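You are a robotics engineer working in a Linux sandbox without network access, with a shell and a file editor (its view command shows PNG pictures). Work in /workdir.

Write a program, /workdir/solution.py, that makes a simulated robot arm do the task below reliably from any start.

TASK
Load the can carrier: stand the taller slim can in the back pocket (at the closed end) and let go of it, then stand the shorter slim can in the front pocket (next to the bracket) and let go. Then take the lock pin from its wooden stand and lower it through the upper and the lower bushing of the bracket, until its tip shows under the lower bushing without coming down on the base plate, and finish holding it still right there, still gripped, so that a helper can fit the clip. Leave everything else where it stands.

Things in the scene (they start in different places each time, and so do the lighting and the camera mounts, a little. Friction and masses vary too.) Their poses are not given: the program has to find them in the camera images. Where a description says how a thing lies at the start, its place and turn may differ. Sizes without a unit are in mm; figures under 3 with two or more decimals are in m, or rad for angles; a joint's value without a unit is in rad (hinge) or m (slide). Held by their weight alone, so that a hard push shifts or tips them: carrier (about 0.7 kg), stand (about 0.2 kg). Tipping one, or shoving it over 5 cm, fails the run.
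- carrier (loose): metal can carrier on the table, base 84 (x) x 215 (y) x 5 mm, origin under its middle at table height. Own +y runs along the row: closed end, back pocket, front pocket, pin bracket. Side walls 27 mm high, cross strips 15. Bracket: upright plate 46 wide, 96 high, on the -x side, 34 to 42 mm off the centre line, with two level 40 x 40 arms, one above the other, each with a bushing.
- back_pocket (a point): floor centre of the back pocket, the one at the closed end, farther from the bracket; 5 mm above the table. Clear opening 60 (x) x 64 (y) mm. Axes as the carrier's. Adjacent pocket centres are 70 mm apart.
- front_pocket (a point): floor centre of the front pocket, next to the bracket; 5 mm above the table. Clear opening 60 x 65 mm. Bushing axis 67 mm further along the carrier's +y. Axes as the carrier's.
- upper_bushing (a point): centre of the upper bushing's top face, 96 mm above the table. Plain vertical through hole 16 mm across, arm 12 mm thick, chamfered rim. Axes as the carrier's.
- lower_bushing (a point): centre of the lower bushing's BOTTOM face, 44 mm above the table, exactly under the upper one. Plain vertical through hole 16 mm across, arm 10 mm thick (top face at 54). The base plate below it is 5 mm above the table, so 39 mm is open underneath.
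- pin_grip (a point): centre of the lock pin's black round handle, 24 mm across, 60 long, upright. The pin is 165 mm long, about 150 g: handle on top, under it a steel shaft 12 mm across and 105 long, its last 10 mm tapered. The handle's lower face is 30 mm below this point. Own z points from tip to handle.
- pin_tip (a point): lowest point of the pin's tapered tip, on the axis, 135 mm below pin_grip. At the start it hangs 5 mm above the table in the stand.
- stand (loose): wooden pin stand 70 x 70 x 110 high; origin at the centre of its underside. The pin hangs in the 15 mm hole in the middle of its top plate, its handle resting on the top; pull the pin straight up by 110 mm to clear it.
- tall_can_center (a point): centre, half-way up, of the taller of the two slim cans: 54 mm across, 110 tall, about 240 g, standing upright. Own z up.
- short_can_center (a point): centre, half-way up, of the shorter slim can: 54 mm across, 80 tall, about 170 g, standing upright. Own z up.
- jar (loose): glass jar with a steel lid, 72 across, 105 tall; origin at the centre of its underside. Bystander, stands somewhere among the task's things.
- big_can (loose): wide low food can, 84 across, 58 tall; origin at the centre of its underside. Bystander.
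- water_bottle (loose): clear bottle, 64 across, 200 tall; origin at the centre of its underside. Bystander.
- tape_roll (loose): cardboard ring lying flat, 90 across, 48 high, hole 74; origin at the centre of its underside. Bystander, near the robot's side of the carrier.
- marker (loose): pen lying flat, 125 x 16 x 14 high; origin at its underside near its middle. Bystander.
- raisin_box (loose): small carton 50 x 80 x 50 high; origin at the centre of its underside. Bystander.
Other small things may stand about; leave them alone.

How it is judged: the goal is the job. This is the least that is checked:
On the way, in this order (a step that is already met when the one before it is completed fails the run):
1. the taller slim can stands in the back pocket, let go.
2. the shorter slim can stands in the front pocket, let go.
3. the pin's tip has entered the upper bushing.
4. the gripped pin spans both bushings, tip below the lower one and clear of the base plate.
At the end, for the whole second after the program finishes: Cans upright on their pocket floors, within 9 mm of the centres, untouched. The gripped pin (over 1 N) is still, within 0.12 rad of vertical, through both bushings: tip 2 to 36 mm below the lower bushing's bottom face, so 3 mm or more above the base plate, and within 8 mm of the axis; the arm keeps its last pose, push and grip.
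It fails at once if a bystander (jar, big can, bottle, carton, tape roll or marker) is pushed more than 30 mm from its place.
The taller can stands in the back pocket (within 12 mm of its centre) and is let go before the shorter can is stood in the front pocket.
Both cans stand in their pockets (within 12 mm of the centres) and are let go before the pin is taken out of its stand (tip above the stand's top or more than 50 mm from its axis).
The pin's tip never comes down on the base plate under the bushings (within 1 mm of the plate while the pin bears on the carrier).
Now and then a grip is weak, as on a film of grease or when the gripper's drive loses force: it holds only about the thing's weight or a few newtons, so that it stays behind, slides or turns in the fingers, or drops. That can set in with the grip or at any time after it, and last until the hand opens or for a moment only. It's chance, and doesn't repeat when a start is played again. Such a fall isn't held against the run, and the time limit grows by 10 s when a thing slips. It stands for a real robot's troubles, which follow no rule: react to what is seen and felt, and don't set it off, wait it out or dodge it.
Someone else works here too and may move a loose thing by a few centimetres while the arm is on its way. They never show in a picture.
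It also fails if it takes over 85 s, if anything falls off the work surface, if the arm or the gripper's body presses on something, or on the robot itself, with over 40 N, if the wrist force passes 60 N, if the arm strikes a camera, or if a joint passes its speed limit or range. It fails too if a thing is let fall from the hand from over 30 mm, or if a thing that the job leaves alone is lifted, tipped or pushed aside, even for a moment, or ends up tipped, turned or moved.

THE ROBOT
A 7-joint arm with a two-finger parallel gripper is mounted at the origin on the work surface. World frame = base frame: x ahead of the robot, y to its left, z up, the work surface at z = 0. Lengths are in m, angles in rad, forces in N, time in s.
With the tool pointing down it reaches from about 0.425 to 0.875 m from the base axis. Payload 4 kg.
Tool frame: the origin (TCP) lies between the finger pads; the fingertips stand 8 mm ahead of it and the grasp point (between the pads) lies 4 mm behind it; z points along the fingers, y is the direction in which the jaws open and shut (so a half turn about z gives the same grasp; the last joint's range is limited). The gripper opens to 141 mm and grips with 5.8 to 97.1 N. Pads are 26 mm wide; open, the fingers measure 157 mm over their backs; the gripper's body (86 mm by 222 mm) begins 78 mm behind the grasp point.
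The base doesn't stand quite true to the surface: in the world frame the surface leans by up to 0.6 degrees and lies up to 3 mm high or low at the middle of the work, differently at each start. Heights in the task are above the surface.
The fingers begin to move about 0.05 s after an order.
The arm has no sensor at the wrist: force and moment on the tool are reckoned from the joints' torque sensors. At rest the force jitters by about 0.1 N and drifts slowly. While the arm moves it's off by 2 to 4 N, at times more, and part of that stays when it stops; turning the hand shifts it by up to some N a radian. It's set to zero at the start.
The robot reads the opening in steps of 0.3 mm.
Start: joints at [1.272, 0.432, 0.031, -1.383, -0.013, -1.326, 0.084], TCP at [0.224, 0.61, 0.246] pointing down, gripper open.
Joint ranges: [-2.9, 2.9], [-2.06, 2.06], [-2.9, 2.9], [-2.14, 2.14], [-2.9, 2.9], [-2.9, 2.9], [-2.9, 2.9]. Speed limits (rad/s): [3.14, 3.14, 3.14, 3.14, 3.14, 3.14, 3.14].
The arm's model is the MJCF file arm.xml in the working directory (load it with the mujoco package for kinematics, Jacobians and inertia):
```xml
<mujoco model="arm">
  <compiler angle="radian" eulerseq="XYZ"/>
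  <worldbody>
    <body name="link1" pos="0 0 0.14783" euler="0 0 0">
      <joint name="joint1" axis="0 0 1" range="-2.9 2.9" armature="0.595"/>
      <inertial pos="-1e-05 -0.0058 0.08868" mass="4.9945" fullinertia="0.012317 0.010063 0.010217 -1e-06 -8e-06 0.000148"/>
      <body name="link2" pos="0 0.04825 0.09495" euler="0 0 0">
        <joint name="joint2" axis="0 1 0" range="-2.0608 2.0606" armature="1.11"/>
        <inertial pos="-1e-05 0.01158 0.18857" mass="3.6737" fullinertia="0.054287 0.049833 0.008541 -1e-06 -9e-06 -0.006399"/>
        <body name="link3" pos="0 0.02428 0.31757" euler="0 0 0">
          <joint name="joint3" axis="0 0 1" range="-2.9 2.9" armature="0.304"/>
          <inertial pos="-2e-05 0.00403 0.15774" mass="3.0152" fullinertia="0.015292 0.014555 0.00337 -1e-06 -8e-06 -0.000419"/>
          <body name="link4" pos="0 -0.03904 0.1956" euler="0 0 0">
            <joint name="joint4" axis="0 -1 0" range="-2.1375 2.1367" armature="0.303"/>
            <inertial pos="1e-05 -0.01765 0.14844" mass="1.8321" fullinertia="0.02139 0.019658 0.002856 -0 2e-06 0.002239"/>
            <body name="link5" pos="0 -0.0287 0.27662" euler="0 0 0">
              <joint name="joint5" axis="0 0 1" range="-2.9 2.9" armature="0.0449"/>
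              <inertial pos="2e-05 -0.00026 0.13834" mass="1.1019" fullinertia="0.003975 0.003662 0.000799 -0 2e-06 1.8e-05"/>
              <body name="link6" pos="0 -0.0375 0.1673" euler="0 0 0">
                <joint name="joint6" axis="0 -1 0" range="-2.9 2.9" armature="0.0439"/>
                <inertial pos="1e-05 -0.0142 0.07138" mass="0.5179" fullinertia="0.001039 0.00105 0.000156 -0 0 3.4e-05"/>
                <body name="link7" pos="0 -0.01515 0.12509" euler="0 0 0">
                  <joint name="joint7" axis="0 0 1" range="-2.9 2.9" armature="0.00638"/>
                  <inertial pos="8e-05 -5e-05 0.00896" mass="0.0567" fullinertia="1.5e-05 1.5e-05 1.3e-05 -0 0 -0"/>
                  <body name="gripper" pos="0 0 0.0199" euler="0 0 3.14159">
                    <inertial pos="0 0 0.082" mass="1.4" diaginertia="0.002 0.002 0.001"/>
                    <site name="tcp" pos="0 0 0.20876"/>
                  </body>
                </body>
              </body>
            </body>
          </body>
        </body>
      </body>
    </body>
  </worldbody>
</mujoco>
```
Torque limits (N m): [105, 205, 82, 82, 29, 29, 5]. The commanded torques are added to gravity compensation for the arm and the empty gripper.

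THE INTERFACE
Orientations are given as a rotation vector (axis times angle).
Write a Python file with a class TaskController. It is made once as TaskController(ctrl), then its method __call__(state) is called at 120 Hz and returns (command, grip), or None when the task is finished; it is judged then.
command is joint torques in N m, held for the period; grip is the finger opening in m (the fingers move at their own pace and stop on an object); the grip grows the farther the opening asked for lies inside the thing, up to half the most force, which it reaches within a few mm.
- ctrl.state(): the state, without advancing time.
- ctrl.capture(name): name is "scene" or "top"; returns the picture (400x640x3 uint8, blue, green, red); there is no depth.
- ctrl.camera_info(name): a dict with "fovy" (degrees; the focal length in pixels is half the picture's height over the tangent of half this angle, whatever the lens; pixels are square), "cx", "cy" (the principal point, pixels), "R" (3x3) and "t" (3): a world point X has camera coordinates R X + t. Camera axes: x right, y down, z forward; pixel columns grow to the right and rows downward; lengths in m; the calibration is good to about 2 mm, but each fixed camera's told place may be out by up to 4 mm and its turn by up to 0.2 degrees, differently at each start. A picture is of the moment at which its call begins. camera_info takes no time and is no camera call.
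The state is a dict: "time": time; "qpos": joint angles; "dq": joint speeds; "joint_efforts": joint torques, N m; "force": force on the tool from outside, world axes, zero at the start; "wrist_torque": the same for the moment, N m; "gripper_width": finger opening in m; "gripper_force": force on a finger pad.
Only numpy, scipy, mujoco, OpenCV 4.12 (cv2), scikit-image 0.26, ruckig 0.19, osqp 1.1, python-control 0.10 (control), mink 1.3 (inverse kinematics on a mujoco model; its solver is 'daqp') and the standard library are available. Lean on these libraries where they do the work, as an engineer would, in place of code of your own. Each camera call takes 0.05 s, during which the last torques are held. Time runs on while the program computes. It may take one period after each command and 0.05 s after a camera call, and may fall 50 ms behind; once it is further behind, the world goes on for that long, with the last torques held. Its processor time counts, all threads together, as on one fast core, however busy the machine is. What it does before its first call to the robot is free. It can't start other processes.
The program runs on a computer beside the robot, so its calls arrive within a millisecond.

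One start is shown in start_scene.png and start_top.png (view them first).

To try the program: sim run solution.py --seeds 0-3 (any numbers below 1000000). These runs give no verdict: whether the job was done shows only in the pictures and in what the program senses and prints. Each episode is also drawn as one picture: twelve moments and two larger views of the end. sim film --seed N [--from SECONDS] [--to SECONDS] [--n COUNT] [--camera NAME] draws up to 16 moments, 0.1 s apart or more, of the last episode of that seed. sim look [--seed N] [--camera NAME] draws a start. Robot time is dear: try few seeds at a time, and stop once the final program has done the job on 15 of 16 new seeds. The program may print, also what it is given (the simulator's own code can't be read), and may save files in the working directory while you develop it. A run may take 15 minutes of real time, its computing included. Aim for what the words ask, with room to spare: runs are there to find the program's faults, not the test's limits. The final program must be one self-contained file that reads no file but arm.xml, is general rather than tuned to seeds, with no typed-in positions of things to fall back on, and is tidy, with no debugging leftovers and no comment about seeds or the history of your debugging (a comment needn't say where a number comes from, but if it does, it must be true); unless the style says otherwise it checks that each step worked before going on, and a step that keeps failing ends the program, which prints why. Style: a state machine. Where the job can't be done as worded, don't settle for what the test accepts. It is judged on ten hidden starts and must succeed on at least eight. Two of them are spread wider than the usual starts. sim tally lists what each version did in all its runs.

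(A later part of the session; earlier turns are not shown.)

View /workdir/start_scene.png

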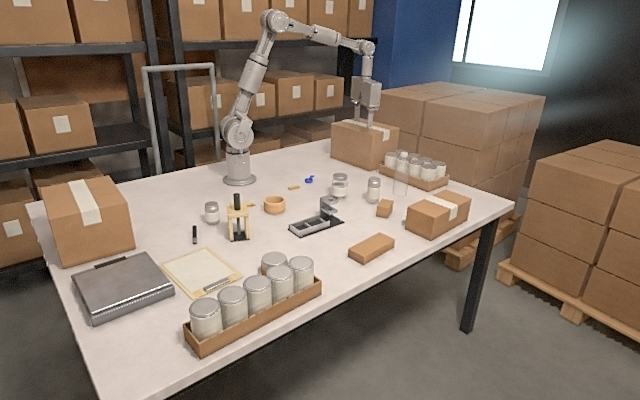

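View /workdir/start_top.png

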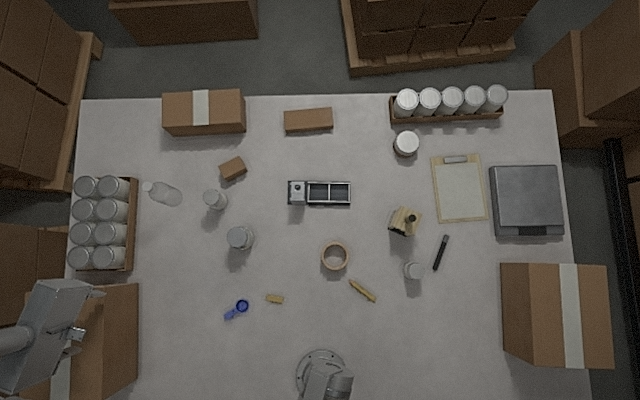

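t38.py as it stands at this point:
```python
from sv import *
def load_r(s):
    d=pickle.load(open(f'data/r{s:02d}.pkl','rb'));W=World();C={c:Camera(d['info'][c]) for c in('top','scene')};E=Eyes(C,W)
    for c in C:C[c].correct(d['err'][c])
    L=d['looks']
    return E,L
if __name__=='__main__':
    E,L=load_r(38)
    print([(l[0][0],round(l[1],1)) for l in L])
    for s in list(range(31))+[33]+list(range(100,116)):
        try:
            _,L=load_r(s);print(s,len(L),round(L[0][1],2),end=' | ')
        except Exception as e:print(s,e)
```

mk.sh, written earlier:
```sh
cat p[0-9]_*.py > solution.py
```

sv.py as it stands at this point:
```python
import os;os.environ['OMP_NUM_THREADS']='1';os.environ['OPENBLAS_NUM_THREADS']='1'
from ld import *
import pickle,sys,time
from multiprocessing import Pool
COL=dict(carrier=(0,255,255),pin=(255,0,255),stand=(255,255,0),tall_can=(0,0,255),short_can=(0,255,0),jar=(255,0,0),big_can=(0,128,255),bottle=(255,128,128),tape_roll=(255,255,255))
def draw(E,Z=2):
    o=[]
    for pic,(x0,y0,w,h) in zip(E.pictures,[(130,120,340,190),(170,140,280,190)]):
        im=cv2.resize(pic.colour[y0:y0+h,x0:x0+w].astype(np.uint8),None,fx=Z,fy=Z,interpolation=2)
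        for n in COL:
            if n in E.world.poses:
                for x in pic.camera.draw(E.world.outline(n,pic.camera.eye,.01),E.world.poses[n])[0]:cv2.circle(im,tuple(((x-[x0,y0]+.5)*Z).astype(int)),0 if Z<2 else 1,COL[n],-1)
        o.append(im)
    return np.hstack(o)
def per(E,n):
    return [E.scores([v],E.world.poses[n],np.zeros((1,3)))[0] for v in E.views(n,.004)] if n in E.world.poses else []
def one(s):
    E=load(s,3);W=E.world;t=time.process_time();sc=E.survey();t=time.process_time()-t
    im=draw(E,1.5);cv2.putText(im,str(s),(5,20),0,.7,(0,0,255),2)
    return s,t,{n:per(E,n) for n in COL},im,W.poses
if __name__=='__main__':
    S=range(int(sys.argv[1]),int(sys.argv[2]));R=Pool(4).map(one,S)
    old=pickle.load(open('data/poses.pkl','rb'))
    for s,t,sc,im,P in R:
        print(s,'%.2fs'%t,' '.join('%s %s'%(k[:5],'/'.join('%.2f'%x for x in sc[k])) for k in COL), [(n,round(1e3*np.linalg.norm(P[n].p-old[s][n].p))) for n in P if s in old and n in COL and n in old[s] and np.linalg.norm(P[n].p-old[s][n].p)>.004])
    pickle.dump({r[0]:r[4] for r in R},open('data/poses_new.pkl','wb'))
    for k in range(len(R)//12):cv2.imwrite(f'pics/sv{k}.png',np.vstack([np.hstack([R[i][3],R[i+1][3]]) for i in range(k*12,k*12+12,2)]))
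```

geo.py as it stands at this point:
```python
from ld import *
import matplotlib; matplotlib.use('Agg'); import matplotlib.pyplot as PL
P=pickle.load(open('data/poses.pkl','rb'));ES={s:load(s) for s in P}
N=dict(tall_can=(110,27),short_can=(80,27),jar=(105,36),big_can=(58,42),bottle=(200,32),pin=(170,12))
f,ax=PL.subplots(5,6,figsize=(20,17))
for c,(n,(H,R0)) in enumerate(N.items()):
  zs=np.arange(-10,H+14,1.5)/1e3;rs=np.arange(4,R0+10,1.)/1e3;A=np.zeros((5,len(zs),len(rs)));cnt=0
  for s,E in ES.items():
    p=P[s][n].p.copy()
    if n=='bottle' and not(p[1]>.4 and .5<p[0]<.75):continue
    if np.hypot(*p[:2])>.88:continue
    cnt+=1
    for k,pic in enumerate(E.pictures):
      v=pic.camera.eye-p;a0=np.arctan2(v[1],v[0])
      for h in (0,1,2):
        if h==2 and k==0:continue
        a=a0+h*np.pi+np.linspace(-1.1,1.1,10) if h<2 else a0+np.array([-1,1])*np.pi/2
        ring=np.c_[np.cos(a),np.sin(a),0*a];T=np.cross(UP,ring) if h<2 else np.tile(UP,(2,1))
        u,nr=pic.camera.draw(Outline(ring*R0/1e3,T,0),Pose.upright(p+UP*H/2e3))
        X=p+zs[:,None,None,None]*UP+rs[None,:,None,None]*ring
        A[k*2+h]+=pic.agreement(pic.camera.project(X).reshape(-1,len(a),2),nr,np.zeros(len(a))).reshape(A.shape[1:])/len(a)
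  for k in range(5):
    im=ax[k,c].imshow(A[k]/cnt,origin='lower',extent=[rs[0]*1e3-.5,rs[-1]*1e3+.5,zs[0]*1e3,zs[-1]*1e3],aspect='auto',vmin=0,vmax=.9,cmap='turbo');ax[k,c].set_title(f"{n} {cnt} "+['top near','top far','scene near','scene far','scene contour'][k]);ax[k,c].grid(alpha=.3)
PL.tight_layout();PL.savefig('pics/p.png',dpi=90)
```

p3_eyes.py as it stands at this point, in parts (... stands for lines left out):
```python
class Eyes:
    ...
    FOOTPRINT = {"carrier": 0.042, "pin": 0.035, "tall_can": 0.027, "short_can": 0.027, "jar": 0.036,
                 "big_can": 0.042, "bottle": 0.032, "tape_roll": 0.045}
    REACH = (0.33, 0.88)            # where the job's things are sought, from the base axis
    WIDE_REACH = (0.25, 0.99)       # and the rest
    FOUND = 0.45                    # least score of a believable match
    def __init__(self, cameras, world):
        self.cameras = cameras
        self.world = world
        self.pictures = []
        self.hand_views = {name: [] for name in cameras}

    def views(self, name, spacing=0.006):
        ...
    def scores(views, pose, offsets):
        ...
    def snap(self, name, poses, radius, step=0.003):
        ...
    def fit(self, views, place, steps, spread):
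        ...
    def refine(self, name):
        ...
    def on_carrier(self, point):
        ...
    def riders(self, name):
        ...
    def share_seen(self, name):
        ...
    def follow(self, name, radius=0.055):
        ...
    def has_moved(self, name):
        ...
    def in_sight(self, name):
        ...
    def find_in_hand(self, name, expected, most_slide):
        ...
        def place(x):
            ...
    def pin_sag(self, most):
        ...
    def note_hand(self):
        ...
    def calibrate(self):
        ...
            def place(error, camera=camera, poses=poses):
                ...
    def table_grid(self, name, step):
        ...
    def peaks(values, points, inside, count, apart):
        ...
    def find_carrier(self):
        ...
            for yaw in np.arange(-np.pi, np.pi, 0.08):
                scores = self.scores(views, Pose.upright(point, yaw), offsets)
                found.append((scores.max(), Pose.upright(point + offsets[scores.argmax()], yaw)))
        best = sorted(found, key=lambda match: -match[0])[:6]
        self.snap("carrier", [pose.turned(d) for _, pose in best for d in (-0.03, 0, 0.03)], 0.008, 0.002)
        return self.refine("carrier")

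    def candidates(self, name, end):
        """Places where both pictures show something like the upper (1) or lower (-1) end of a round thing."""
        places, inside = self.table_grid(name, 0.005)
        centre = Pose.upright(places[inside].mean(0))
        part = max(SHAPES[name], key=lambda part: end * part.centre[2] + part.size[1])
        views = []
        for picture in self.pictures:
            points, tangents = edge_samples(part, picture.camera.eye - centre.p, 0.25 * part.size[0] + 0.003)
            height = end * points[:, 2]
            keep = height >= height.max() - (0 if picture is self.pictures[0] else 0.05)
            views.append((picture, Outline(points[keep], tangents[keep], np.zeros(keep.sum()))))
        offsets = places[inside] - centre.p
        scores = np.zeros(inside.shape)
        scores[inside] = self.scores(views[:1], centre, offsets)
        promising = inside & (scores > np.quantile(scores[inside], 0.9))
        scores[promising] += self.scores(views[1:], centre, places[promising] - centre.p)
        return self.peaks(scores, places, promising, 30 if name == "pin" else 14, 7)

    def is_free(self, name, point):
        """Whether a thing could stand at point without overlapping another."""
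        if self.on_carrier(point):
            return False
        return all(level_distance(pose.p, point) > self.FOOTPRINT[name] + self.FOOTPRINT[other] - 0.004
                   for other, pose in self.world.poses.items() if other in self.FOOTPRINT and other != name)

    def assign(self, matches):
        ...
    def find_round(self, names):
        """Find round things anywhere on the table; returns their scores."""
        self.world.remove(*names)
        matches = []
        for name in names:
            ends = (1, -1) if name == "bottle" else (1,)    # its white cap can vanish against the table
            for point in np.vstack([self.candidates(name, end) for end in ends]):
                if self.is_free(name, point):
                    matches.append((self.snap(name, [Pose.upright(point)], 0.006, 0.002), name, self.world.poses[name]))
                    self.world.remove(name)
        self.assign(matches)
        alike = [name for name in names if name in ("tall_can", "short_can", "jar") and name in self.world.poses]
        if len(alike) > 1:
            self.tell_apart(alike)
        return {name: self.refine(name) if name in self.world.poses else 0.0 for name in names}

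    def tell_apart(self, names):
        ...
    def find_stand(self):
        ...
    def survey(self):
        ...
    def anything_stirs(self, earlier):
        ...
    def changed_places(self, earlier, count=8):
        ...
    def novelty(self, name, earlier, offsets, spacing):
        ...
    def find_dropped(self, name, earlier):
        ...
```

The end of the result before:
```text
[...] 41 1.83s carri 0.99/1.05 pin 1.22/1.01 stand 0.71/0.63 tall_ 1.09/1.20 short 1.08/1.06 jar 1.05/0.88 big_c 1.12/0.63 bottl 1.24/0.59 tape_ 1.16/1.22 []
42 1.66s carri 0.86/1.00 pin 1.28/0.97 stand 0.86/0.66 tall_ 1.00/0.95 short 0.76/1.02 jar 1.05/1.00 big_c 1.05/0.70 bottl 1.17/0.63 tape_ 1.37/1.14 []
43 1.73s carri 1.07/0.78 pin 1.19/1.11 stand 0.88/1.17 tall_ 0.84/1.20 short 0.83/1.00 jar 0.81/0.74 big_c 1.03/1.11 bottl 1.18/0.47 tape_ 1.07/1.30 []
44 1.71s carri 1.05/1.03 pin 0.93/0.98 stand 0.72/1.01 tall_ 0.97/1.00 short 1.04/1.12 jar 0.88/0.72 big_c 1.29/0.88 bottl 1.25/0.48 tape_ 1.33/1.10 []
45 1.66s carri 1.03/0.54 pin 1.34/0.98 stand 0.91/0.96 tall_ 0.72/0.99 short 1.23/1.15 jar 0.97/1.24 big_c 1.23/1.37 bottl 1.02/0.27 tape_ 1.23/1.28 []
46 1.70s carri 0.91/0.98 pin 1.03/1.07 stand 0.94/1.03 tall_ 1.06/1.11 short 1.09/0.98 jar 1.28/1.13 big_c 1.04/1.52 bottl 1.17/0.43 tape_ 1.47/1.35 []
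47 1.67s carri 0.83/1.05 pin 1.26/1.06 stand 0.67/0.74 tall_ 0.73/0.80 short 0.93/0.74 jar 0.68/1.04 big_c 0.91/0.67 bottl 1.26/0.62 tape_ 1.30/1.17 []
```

```bash
cd /workdir && cat > t38.py <<'E'
from sv import *
np.set_printoptions(precision=3,suppress=True)
o=[]
for s in (38,33):
    E=load(s,3);W=E.world
    E.find_carrier()
    if s==38:
      for p in E.candidates('pin',1):
        if E.is_free('pin',p):
            sc=E.snap('pin',[Pose.upright(p)],.006,.002);print(p,round(sc,2),np.array(per(E,'pin')),W.poses['pin'].p);W.remove('pin')
    E.survey();o.append(draw(E,2.5))
cv2.imwrite('pics/z.png',np.vstack(o))
E
python t38.py
```

View /workdir/pics/z.png

```text
[0.435 0.335 0.002] 0.43 [0.134 0.711] [0.431 0.335 0.002]
[ 0.355 -0.59   0.002] 0.27 [0.246 0.456] [ 0.351 -0.594  0.002]
[ 0.405 -0.6    0.002] 0.24 [0.367 0.302] [ 0.405 -0.606  0.002]
[0.455 0.31  0.002] 0.25 [-0.057  0.545] [0.451 0.314 0.002]
[0.535 0.445 0.002] -0.05 [ 0.198 -0.21 ] [0.539 0.443 0.002]
[ 0.33  -0.585  0.002] 0.3 [0.105 0.408] [ 0.33  -0.591  0.002]
[ 0.38  -0.595  0.002] 0.2 [0.022 0.417] [ 0.376 -0.599  0.002]
[0.5   0.45  0.002] 0.11 [0.067 0.053] [0.496 0.45  0.002]
[ 0.385 -0.215  0.002] 0.13 [ 0.534 -0.152] [ 0.385 -0.215  0.002]
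[0.495 0.4   0.002] 0.02 [-0.087  0.055] [0.491 0.404 0.002]
[0.86  0.095 0.002] 0.01 [-0.032  0.001] [0.856 0.091 0.002]
[0.51  0.475 0.002] -0.01 [ 0.2   -0.051] [0.516 0.475 0.002]
[0.65  0.185 0.002] 0.22 [0.435 0.071] [0.656 0.185 0.002]
[0.365 0.405 0.002] 0.26 [0.189 0.366] [0.363 0.405 0.002]
[0.52  0.425 0.002] 0.06 [ 0.229 -0.093] [0.516 0.427 0.002]
[0.6   0.2   0.002] 0.1 [0.173 0.026] [0.596 0.204 0.002]
[0.44  0.36  0.002] 0.07 [ 0.143 -0.189] [0.436 0.362 0.002]
[0.435 0.3   0.002] 0.09 [0.093 0.002] [0.435 0.294 0.002]
[0.595 0.245 0.002] 0.09 [0.276 0.018] [0.599 0.249 0.002]
[0.37  0.545 0.002] 0.11 [0.089 0.095] [0.368 0.543 0.002]
[0.38  0.575 0.002] 0.11 [0.028 0.099] [0.378 0.571 0.002]
[0.355 0.565 0.002] 0.2 [ 0.404 -0.03 ] [0.357 0.569 0.002]
[0.8   0.01  0.002] 0.01 [ 0.112 -0.124] [0.798 0.008 0.002]
[ 0.615 -0.525  0.002] 0.08 [ 0.357 -0.181] [ 0.617 -0.523  0.002]
[ 0.22  -0.255  0.002] 0.27 [ 0.612 -0.062] [ 0.218 -0.255  0.002]
[0.63  0.18  0.002] 0.17 [ 0.336 -0.026] [0.63  0.178 0.002]
[ 0.59  -0.28   0.002] 0.13 [0.165 0.06 ] [ 0.59  -0.28   0.002]
[ 0.24  -0.265  0.002] 0.26 [ 0.599 -0.087] [ 0.238 -0.267  0.002]
[0.57  0.215 0.002] 0.05 [-0.032  0.142] [0.564 0.215 0.002]
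[ 0.515 -0.37   0.002] 0.21 [0.339 0.126] [ 0.517 -0.372  0.002]
```

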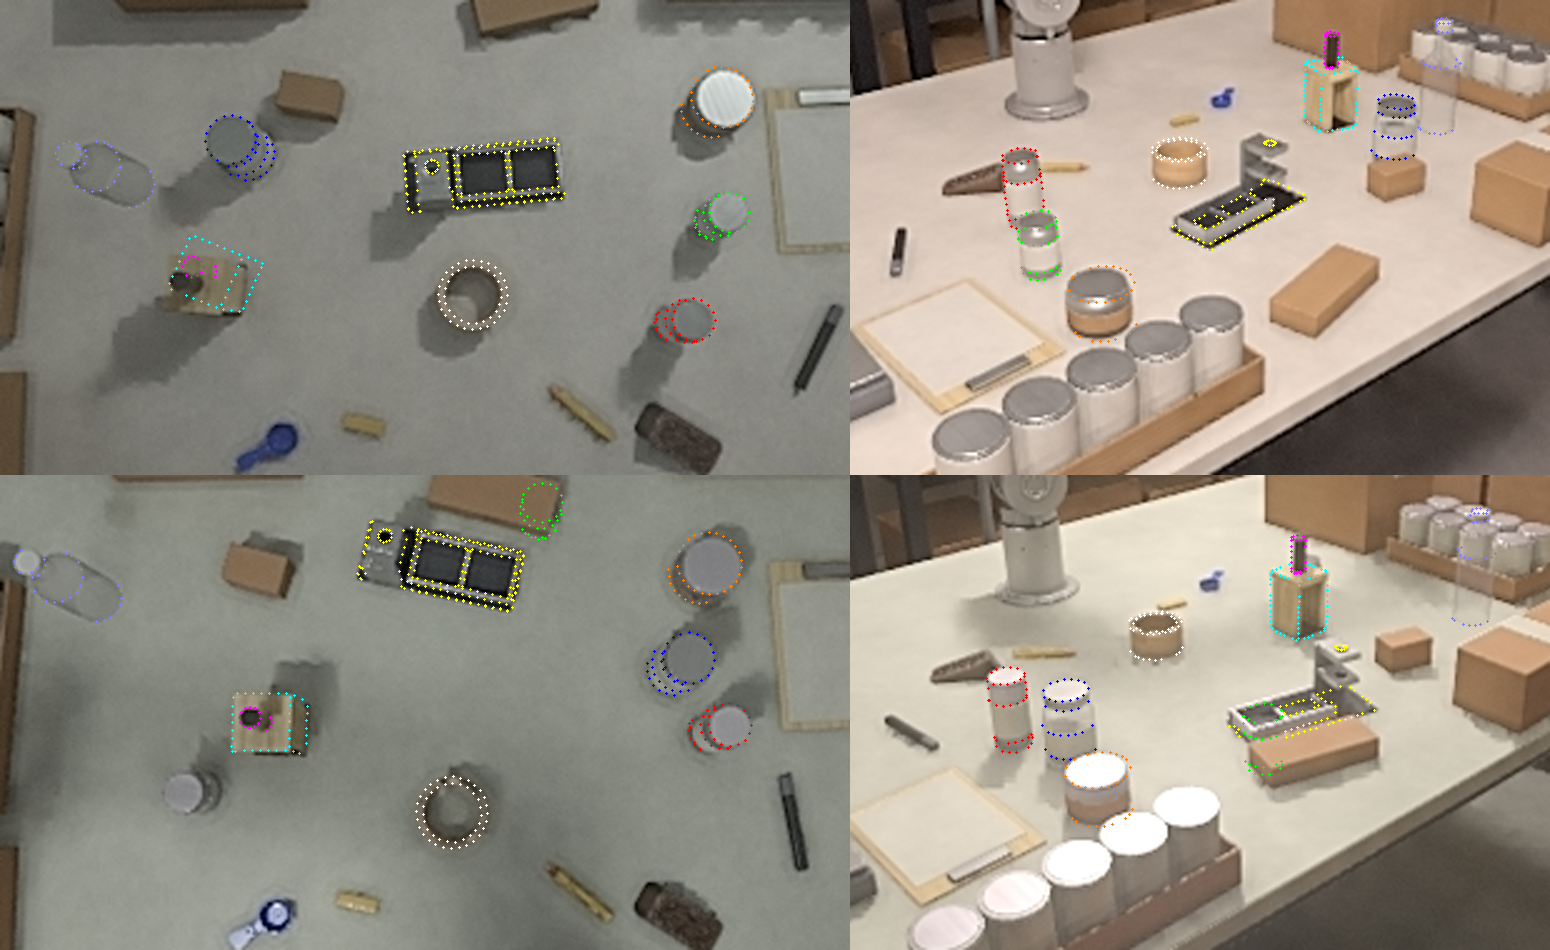

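```bash
cd /workdir && cat > t38.py <<'E'
from sv import *
np.set_printoptions(precision=3,suppress=True)
new=pickle.load(open('data/poses_new.pkl','rb'));old=pickle.load(open('data/poses.pkl','rb'))
truth={s:{n:new[s][n].p for n in COL} for s in new}
truth[33]['short_can']=old[33]['short_can'].p; truth[38]['pin']=np.array([.417,.351,.002]);truth[38]['stand']=truth[38]['pin']
pickle.dump(truth,open('data/truth.pkl','wb'))
def f(s):
    E=load(s,3);W=E.world
    E.find_carrier();r={}
    for n in ('pin','tall_can','short_can','jar','big_can','tape_roll'):
        if n=='tall_can':W.put('pin',Pose.upright(truth[s]['pin']));E.find_stand()
        c=E.candidates(n,1);d=np.linalg.norm((c-truth[s][n])[:,:2],axis=1);i=np.flatnonzero(d<.009)
        r[n]=i[0] if len(i) else 99
    return r
R=Pool(4).map(f,range(48))
for n in R[0]:print(n,[int(r[n]) for r in R])
E
python t38.py
```

```text
pin [0, 0, 1, 0, 0, 0, 0, 0, 0, 0, 0, 0, 0, 0, 0, 0, 0, 0, 0, 0, 0, 0, 0, 0, 3, 0, 0, 0, 0, 0, 0, 0, 0, 0, 0, 0, 0, 0, 99, 0, 0, 0, 0, 0, 2, 0, 0, 0]
tall_can [0, 0, 0, 0, 0, 0, 0, 0, 0, 0, 0, 0, 0, 0, 0, 0, 0, 0, 0, 0, 99, 0, 0, 0, 3, 0, 0, 0, 0, 0, 0, 0, 0, 0, 0, 0, 0, 0, 0, 1, 0, 0, 0, 0, 0, 0, 0, 0]
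short_can [0, 1, 0, 0, 1, 0, 1, 0, 1, 0, 0, 0, 0, 0, 1, 1, 0, 1, 0, 0, 2, 0, 0, 0, 1, 0, 99, 0, 1, 0, 0, 1, 0, 99, 0, 1, 1, 0, 0, 0, 0, 0, 0, 0, 0, 0, 1, 0]
jar [1, 0, 0, 0, 0, 0, 0, 0, 0, 0, 0, 0, 0, 0, 0, 0, 0, 0, 0, 0, 0, 0, 0, 0, 0, 0, 0, 0, 0, 0, 0, 0, 0, 0, 0, 0, 0, 0, 0, 0, 0, 0, 0, 0, 0, 0, 0, 0]
big_can [0, 0, 0, 0, 1, 1, 0, 99, 1, 1, 0, 0, 0, 1, 0, 0, 0, 2, 0, 1, 0, 0, 0, 0, 0, 1, 0, 0, 0, 0, 0, 0, 0, 0, 0, 0, 1, 1, 99, 2, 1, 0, 0, 0, 0, 0, 0, 0]
tape_roll [0, 0, 0, 0, 0, 0, 0, 0, 0, 0, 0, 0, 0, 0, 0, 0, 0, 0, 0, 0, 1, 0, 0, 0, 0, 0, 1, 0, 0, 0, 1, 0, 0, 0, 0, 0, 0, 0, 0, 0, 0, 0, 0, 0, 0, 0, 0, 0]
```

```bash
cd /workdir && cat > t39.py <<'E'
from sv import *
np.set_printoptions(precision=3,suppress=True)
truth=pickle.load(open('data/truth.pkl','rb'))
o=[]
for s,n in ((20,'tall_can'),(26,'short_can'),(33,'short_can'),(38,'pin'),(38,'big_can'),(7,'big_can')):
    E=load(s,3);W=E.world;E.survey();W.remove(n)
    c=E.candidates(n,1);d=np.linalg.norm((c-truth[s][n])[:,:2],axis=1);print(s,n,truth[s][n],d.argmin(),d.min())
    W.put(n,Pose.upright(truth[s][n]));print(E.snap(n,[Pose.upright(truth[s][n])],.006,.002),np.array(per(E,n)),W.poses[n].p)
    row=[]
    for pic in E.pictures:
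        x,y=pic.camera.project(W.poses[n].p+[0,0,length_of(n)*.7]).astype(int);Z=5
        im=cv2.resize(pic.colour[y-25:y+25,x-25:x+25].astype(np.uint8),None,fx=Z,fy=Z,interpolation=2);row.append(im.copy())
        for q in pic.camera.draw(W.outline(n,pic.camera.eye,.006),W.poses[n])[0]:cv2.circle(im,tuple(((q-[x-25,y-25]+.5)*Z).astype(int)),1,(0,0,255),-1)
        row.append(im)
    o.append(np.vstack(row))
cv2.imwrite('pics/z.png',np.hstack(o))
E
python t39.py
```

View /workdir/pics/z.png

```text
20 tall_can [0.417 0.222 0.   ] 0 0.010730791566990206
1.123814261326951 [1.073 1.119] [0.417 0.222 0.   ]
26 short_can [ 0.518  0.222 -0.003] 3 0.017608761028701344
0.6274683517126017 [0.507 0.729] [ 0.516  0.224 -0.003]
33 short_can [0.377 0.361 0.001] 9 0.14680442215021938
0.674981667982559 [0.837 0.099] [0.377 0.361 0.001]
38 pin [0.417 0.351 0.002] 0 0.024083189157584187
0.9753072120335897 [1.163 0.829] [0.417 0.349 0.002]
38 big_can [ 0.683 -0.321  0.001] 0 0.009167531600675245
0.9594629902956873 [1.059 0.761] [ 0.683 -0.323  0.001]
7 big_can [ 0.751 -0.284 -0.003] 1 0.010316556424013516
0.8034672454174425 [0.771 0.919] [ 0.753 -0.282 -0.003]
```

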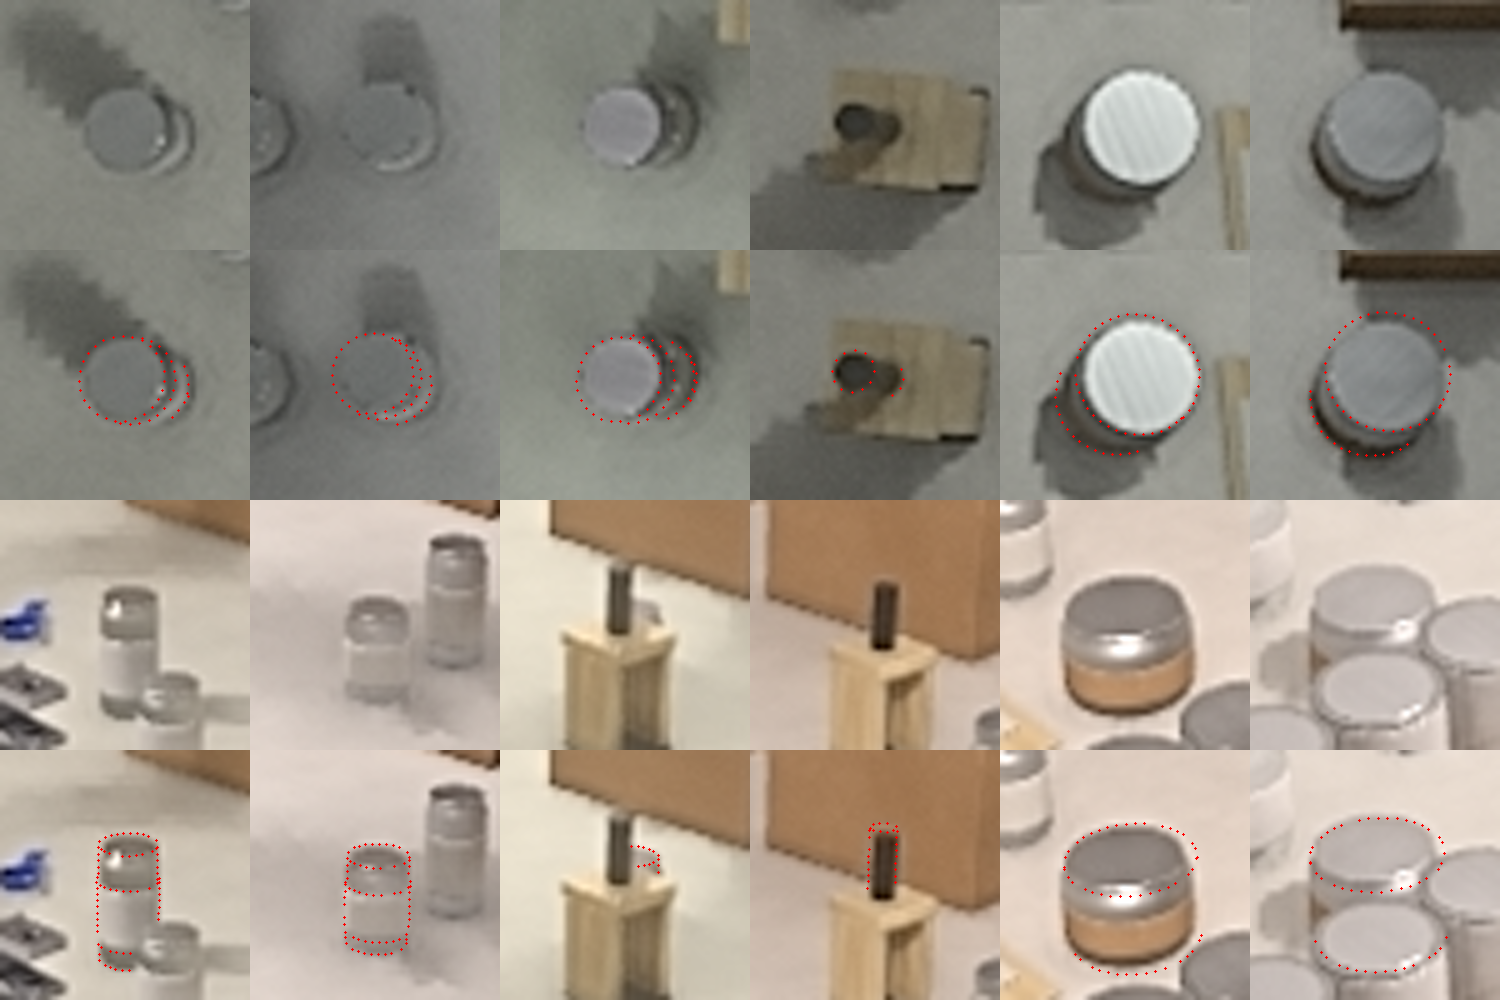

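```bash
cd /workdir && cp p3_eyes.py p3_bak.py && python - <<'E'
import re
t=open('p3_eyes.py').read()
a=t.index('    def candidates(');b=t.index('    def is_free(')
t=t[:a]+'''    def candidates(self, name):
        """Places where both pictures, or the top one alone, show something like a round thing."""
        places, inside = self.table_grid(name, 0.004)
        scores = np.zeros((len(self.pictures), *inside.shape))
        tiles = np.floor(places[..., :2] / 0.125) @ [100, 1]        # within a tile its outline is much the same
        for tile in np.unique(tiles[inside]):
            cells = inside & (tiles == tile)
            centre = Pose.upright(places[cells].mean(0))
            self.bare_table.put(name, centre)
            for picture, layer in zip(self.pictures, scores):
                view = picture, self.bare_table.outline(name, picture.camera.eye, 0.009)
                layer[cells] = self.scores([view], centre, places[cells] - centre.p) if len(view[1].points) else 0
        self.bare_table.remove(name)
        return np.vstack([self.peaks(values, places, inside, 10, 7) for values in (scores.sum(0), scores[0])])

'''+t[b:]
def sub(a,b):
    global t
    assert a in t,a
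    t=t.replace(a,b)
sub('''            ends = (1, -1) if name == "bottle" else (1,)    # its white cap can vanish against the table
            for point in np.vstack([self.candidates(name, end) for end in ends]):
''','''            for point in self.candidates(name):
''')
sub('''        self.world = world
''','''        self.world = world
        self.bare_table = World()       # for outlines that nothing else hides
''')
open('p3_eyes.py','w').write(t)
E
sh mk.sh; cat > t38.py <<'E'
from sv import *
truth=pickle.load(open('data/truth.pkl','rb'))
def f(s):
    E=load(s,3);W=E.world
    E.find_carrier();r={}
    for n in ('pin','tall_can','short_can','jar','big_can','tape_roll','bottle'):
        c=E.candidates(n);d=np.linalg.norm((c-truth[s][n])[:,:2],axis=1)
        r[n]=''.join(str(np.flatnonzero(x<.009)[0]) if (x<.009).any() else '-' for x in (d[:10],d[10:]))
    return r
R=Pool(4).map(f,range(48))
for n in R[0]:print(n[:5],' '.join(r[n] for r in R))
E
python t38.py; cp data/poses_new.pkl data/poses.pkl; python sv.py 0 48 | awk '{print}' | cut -c1-230
```

```text
pin 00 00 00 00 00 00 00 00 00 00 00 00 00 03 02 00 00 00 00 00 00 00 00 00 0- 00 00 00 00 00 00 00 04 00 00 00 00 00 00 00 05 00 00 00 00 00 00 00
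tall_ 01 00 00 09 01 00 00 05 02 02 0- 00 00 01 00 00 00 00 02 01 00 00 00 00 04 05 04 00 00 01 00 01 00 00 00 01 00 00 00 02 00 00 00 01 00 0- 00 0-
short 04 22 11 00 02 00 03 00 18 00 00 01 01 01 01 03 00 0- 01 01 12 03 01 00 17 00 2- 00 02 00 01 02 00 -1 01 02 04 00 02 00 24 00 02 00 00 00 01 00
jar 10 01 05 01 00 00 01 00 01 02 01 03 01 00 00 00 01 00 00 01 00 00 00 02 00 03 00 01 01 01 00 01 00 00 00 01 00 00 00 00 01 01 00 00 00 02 00 05
big_c 10 11 11 01 11 11 01 -- 21 11 00 11 12 01 -2 02 12 22 02 12 01 12 12 01 01 21 02 01 01 11 01 01 02 01 01 01 1- 10 01 2- 21 01 01 00 01 00 01 11
tape_ 01 00 00 00 01 00 00 00 00 01 00 00 01 01 01 01 00 00 01 01 00 00 00 01 00 01 11 00 01 00 00 00 00 01 01 01 01 00 01 01 01 01 01 01 00 01 00 00
bottl 00 00 00 00 01 00 00 00 21 00 00 00 00 00 00 00 00 00 06 01 00 00 00 00 00 00 00 00 00 00 11 6- 00 00 00 00 00 00 00 00 11 00 00 00 00 00 00 00
0 3.04s carri 0.99/0.97 pin 1.25/0.97 stand 0.76/1.11 tall_ 0.94/1.12 short 0.88/1.15 jar 1.14/0.76 big_c 1.24/0.73 bottl 1.06/0.56 tape_ 1.18/1.01 []
1 3.06s carri 0.90/0.61 pin 1.14/1.03 stand 0.74/1.00 tall_ 1.26/1.35 short 0.84/0.91 jar 0.98/0.77 big_c 1.15/1.16 bottl 1.09/0.56 tape_ 1.14/1.34 []
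2 3.32s carri 0.94/1.07 pin 0.79/0.78 stand 0.62/0.73 tall_ 1.12/0.75 short 0.98/0.78 jar 0.68/1.00 big_c 0.99/0.75 bottl 1.30/0.38 tape_ 1.19/1.23 []
3 3.04s carri 1.04/1.04 pin 0.64/0.86 stand 0.61/0.72 tall_ 0.77/0.83 short 1.17/0.92 jar 0.92/0.94 big_c 1.07/0.76 bottl 1.25/0.65 tape_ 1.32/1.14 []
4 3.21s carri 1.03/1.03 pin 1.26/0.88 stand 0.86/0.85 tall_ 0.89/1.04 short 0.87/0.76 jar 1.19/1.16 big_c 1.09/0.67 bottl 0.95/0.60 tape_ 1.14/1.31 []
5 3.39s carri 0.92/1.09 pin 1.26/0.85 stand 0.85/0.87 tall_ 1.15/1.06 short 1.03/1.10 jar 0.99/0.60 big_c 1.10/0.78 bottl 1.18/0.57 tape_ 1.21/1.38 [('short_can', 5)]
6 3.26s carri 0.97/1.02 pin 1.08/1.04 stand 1.13/0.61 tall_ 1.01/1.18 short 0.76/0.82 jar 1.11/1.03 big_c 0.90/1.51 bottl 0.97/0.43 tape_ 1.11/1.25 []
7 3.05s carri 0.86/1.06 pin 0.94/0.97 stand 0.79/0.66 tall_ 0.74/0.93 short 0.86/1.02 jar 0.90/0.89 big_c 0.73/0.95 bottl 0.93/0.70 tape_ 1.13/1.29 []
8 3.33s carri 0.91/1.04 pin 1.16/1.03 stand 0.92/0.81 tall_ 0.92/0.95 short 0.79/0.69 jar 0.94/1.05 big_c 1.16/0.57 bottl 0.87/0.30 tape_ 1.14/1.24 []
9 3.19s carri 1.02/0.87 pin 1.06/0.97 stand 0.65/0.58 tall_ 0.93/1.11 short 1.24/1.27 jar 0.94/1.07 big_c 1.15/0.64 bottl 1.28/0.36 tape_ 1.11/1.25 []
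10 3.22s carri 0.93/0.66 pin 1.08/0.69 stand 0.74/1.10 tall_ 0.53/1.17 short 1.13/0.91 jar 0.86/1.15 big_c 0.98/1.19 bottl 1.15/0.36 tape_ 1.18/1.34 []
11 3.43s carri 1.02/0.99 pin 1.13/1.00 stand 0.95/0.92 tall_ 0.94/0.96 short 1.07/1.02 jar 0.79/0.80 big_c 1.23/0.62 bottl 1.12/0.61 tape_ 1.28/1.11 []
12 3.42s carri 1.05/1.02 pin 1.03/1.06 stand 0.68/0.81 tall_ 1.22/1.05 short 1.08/1.15 jar 0.98/0.96 big_c 1.03/0.36 bottl 1.07/0.40 tape_ 1.17/1.37 []
13 3.34s carri 0.86/1.06 pin 0.87/0.90 stand 0.94/0.78 tall_ 1.06/0.66 short 1.10/0.87 jar 1.18/0.88 big_c 1.14/0.79 bottl 1.29/0.58 tape_ 1.26/1.35 []
14 3.43s carri 0.94/1.00 pin 0.89/1.04 stand 1.22/0.57 tall_ 1.23/1.06 short 0.78/1.20 jar 1.37/0.83 big_c 1.17/0.61 bottl 1.21/0.82 tape_ 1.08/1.23 [('big_can', 12)]
15 3.46s carri 0.92/0.81 pin 1.14/1.07 stand 0.83/0.85 tall_ 1.10/1.00 short 0.81/0.91 jar 1.08/0.63 big_c 1.04/0.70 bottl 0.92/0.66 tape_ 1.14/1.33 []
16 3.31s carri 0.87/1.03 pin 1.05/0.93 stand 1.14/0.88 tall_ 1.11/1.03 short 1.11/0.94 jar 0.95/0.98 big_c 1.00/0.66 bottl 1.31/0.48 tape_ 1.19/1.01 []
17 3.54s carri 1.04/1.07 pin 1.20/0.99 stand 0.87/1.20 tall_ 1.14/1.15 short 0.99/1.06 jar 1.04/0.87 big_c 1.02/0.47 bottl 1.03/0.48 tape_ 1.09/1.32 []
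18 3.55s carri 0.94/0.97 pin 1.15/1.08 stand 0.76/1.10 tall_ 0.86/1.00 short 1.06/0.86 jar 0.96/1.11 big_c 1.01/1.28 bottl 0.66/0.51 tape_ 1.01/1.21 []
19 3.47s carri 1.08/1.11 pin 1.32/1.01 stand 0.82/0.78 tall_ 1.09/0.96 short 1.00/0.91 jar 1.05/0.92 big_c 0.96/0.45 bottl 0.96/0.42 tape_ 1.16/1.32 []
20 3.45s carri 1.01/1.06 pin 1.00/0.99 stand 1.20/0.64 tall_ 1.07/1.12 short 1.02/0.58 jar 0.94/0.63 big_c 1.15/0.58 bottl 1.37/0.57 tape_ 1.09/0.96 []
21 3.34s carri 0.85/0.89 pin 1.11/0.95 stand 0.95/0.79 tall_ 1.03/0.84 short 0.85/1.02 jar 1.20/0.69 big_c 1.09/0.56 bottl 1.17/0.47 tape_ 1.14/1.31 []
22 3.36s carri 1.02/0.99 pin 1.09/0.84 stand 0.94/0.81 tall_ 0.93/0.70 short 0.92/0.76 jar 1.08/0.97 big_c 0.91/0.66 bottl 1.17/0.60 tape_ 1.18/1.38 [('short_can', 5)]
23 3.54s carri 0.79/1.09 pin 1.13/1.03 stand 0.82/0.71 tall_ 0.97/0.97 short 1.11/1.08 jar 0.82/0.86 big_c 1.13/0.85 bottl 1.21/0.78 tape_ 1.18/1.40 []
24 3.54s carri 1.03/1.09 pin 0.77/0.93 stand 0.84/0.99 tall_ 0.85/0.82 short 0.77/0.69 jar 1.23/0.85 big_c 1.13/0.68 bottl 1.24/0.39 tape_ 1.18/1.20 []
25 3.31s carri 0.83/1.06 pin 0.96/1.08 stand 0.94/0.75 tall_ 0.70/1.21 short 0.97/1.01 jar 0.76/0.96 big_c 1.06/0.37 bottl 1.07/0.62 tape_ 1.29/1.41 []
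26 3.30s carri 1.16/0.93 pin 1.25/1.06 stand 1.21/1.42 tall_ 0.56/1.06 short 0.54/0.75 jar 0.94/1.07 big_c 0.83/0.95 bottl 1.15/0.32 tape_ 0.96/1.07 []
27 3.58s carri 0.88/1.06 pin 0.93/1.02 stand 0.94/0.78 tall_ 0.97/0.83 short 0.94/1.02 jar 0.87/0.91 big_c 0.93/0.81 bottl 1.13/0.59 tape_ 1.19/1.30 []
28 3.30s carri 1.03/1.06 pin 0.98/1.14 stand 0.84/0.63 tall_ 1.15/1.33 short 0.85/1.01 jar 0.91/1.13 big_c 1.09/0.67 bottl 1.11/0.52 tape_ 1.26/1.29 []
29 3.34s carri 1.01/1.04 pin 1.12/0.96 stand 0.96/0.76 tall_ 0.76/0.90 short 0.94/0.87 jar 0.82/0.92 big_c 1.02/0.58 bottl 1.19/0.61 tape_ 1.16/1.25 []
30 3.43s carri 0.70/1.05 pin 1.04/1.10 stand 0.81/0.49 tall_ 1.03/0.86 short 0.98/0.97 jar 1.25/0.83 big_c 0.94/0.73 bottl 0.96/0.45 tape_ 1.16/1.11 []
31 3.26s carri 0.89/1.03 pin 1.23/1.04 stand 0.91/0.77 tall_ 0.84/1.15 short 0.97/0.83 jar 0.97/0.48 big_c 1.14/0.75 bottl 0.97/0.57 tape_ 1.26/1.07 []
32 3.48s carri 0.88/1.04 pin 0.82/0.93 stand 1.01/0.57 tall_ 0.98/0.83 short 1.18/0.95 jar 0.99/0.66 big_c 1.16/0.76 bottl 1.23/0.45 tape_ 1.06/1.41 []
33 3.64s carri 0.92/0.44 pin 1.14/0.91 stand 0.95/0.94 tall_ 1.00/1.19 short 0.78/0.22 jar 0.99/1.24 big_c 1.04/1.31 bottl 1.19/0.36 tape_ 1.00/1.21 [('short_can', 585)]
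34 3.55s carri 0.99/1.10 pin 1.11/1.04 stand 0.99/0.79 tall_ 1.11/0.78 short 0.82/0.94 jar 1.00/1.04 big_c 1.15/0.78 bottl 1.17/0.58 tape_ 1.26/1.21 []
35 3.57s carri 1.11/1.06 pin 1.03/0.92 stand 1.17/1.10 tall_ 0.83/0.85 short 0.81/0.70 jar 0.86/1.07 big_c 1.06/0.74 bottl 1.00/0.57 tape_ 1.13/1.23 []
36 3.22s carri 0.86/1.08 pin 1.08/1.05 stand 1.52/0.87 tall_ 1.11/1.41 short 0.78/0.87 jar 1.14/0.99 big_c 0.90/0.47 bottl 1.14/0.72 tape_ 1.19/1.51 []
37 3.20s carri 1.03/0.96 pin 0.86/0.96 stand 0.69/0.77 tall_ 0.92/0.94 short 0.82/0.84 jar 1.02/0.89 big_c 1.22/0.41 bottl 1.35/0.29 tape_ 1.14/1.24 []
38 3.14s carri 0.97/1.06 pin 1.16/0.90 stand 0.69/0.87 tall_ 1.15/1.13 short 0.80/1.28 jar 0.92/0.83 big_c 1.12/0.73 bottl 1.00/0.53 tape_ 1.28/1.42 [('pin', 23), ('stand', 22)]
39 3.13s carri 0.81/1.08 pin 1.28/1.04 stand 0.95/0.59 tall_ 0.88/1.27 short 1.27/1.05 jar 1.03/1.04 big_c 1.03/0.83 bottl 0.93/0.54 tape_ 1.10/1.41 []
40 3.23s carri 1.00/0.96 pin 0.96/0.60 stand 0.55/0.98 tall_ 1.15/0.79 short 0.82/1.04 jar 0.82/1.11 big_c 1.09/0.43 bottl 1.14/0.34 tape_ 1.12/1.41 []
41 3.14s carri 0.99/1.05 pin 1.22/1.01 stand 0.71/0.63 tall_ 1.09/1.20 short 1.09/1.06 jar 1.05/0.88 big_c 1.11/0.64 bottl 1.24/0.59 tape_ 1.16/1.22 []
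42 3.22s carri 0.86/1.00 pin 1.28/0.98 stand 0.86/0.66 tall_ 1.00/0.95 short 0.76/1.02 jar 1.05/1.01 big_c 1.05/0.71 bottl 1.17/0.63 tape_ 1.37/1.14 []
43 3.02s carri 1.07/0.78 pin 1.20/1.11 stand 0.88/1.17 tall_ 0.84/1.20 short 0.82/1.00 jar 0.81/0.74 big_c 1.04/1.11 bottl 1.18/0.47 tape_ 1.07/1.30 []
44 3.12s carri 1.05/1.03 pin 0.93/0.98 stand 0.72/1.01 tall_ 0.96/1.00 short 1.03/1.12 jar 0.90/0.72 big_c 1.29/0.88 bottl 1.26/0.49 tape_ 1.33/1.09 []
45 3.24s carri 1.03/0.54 pin 1.34/0.98 stand 0.91/0.96 tall_ 0.72/0.99 short 1.23/1.15 jar 0.97/1.24 big_c 1.23/1.34 bottl 1.02/0.27 tape_ 1.23/1.27 []
46 3.34s carri 0.91/0.98 pin 1.06/1.07 stand 0.94/1.02 tall_ 1.06/1.11 short 1.08/0.98 jar 1.29/1.13 big_c 1.07/1.51 bottl 1.17/0.43 tape_ 1.47/1.35 []
47 3.20s carri 0.83/1.05 pin 1.25/1.06 stand 0.67/0.74 tall_ 0.73/0.80 short 0.93/0.74 jar 0.68/1.04 big_c 0.91/0.68 bottl 1.26/0.62 tape_ 1.30/1.17 []
```

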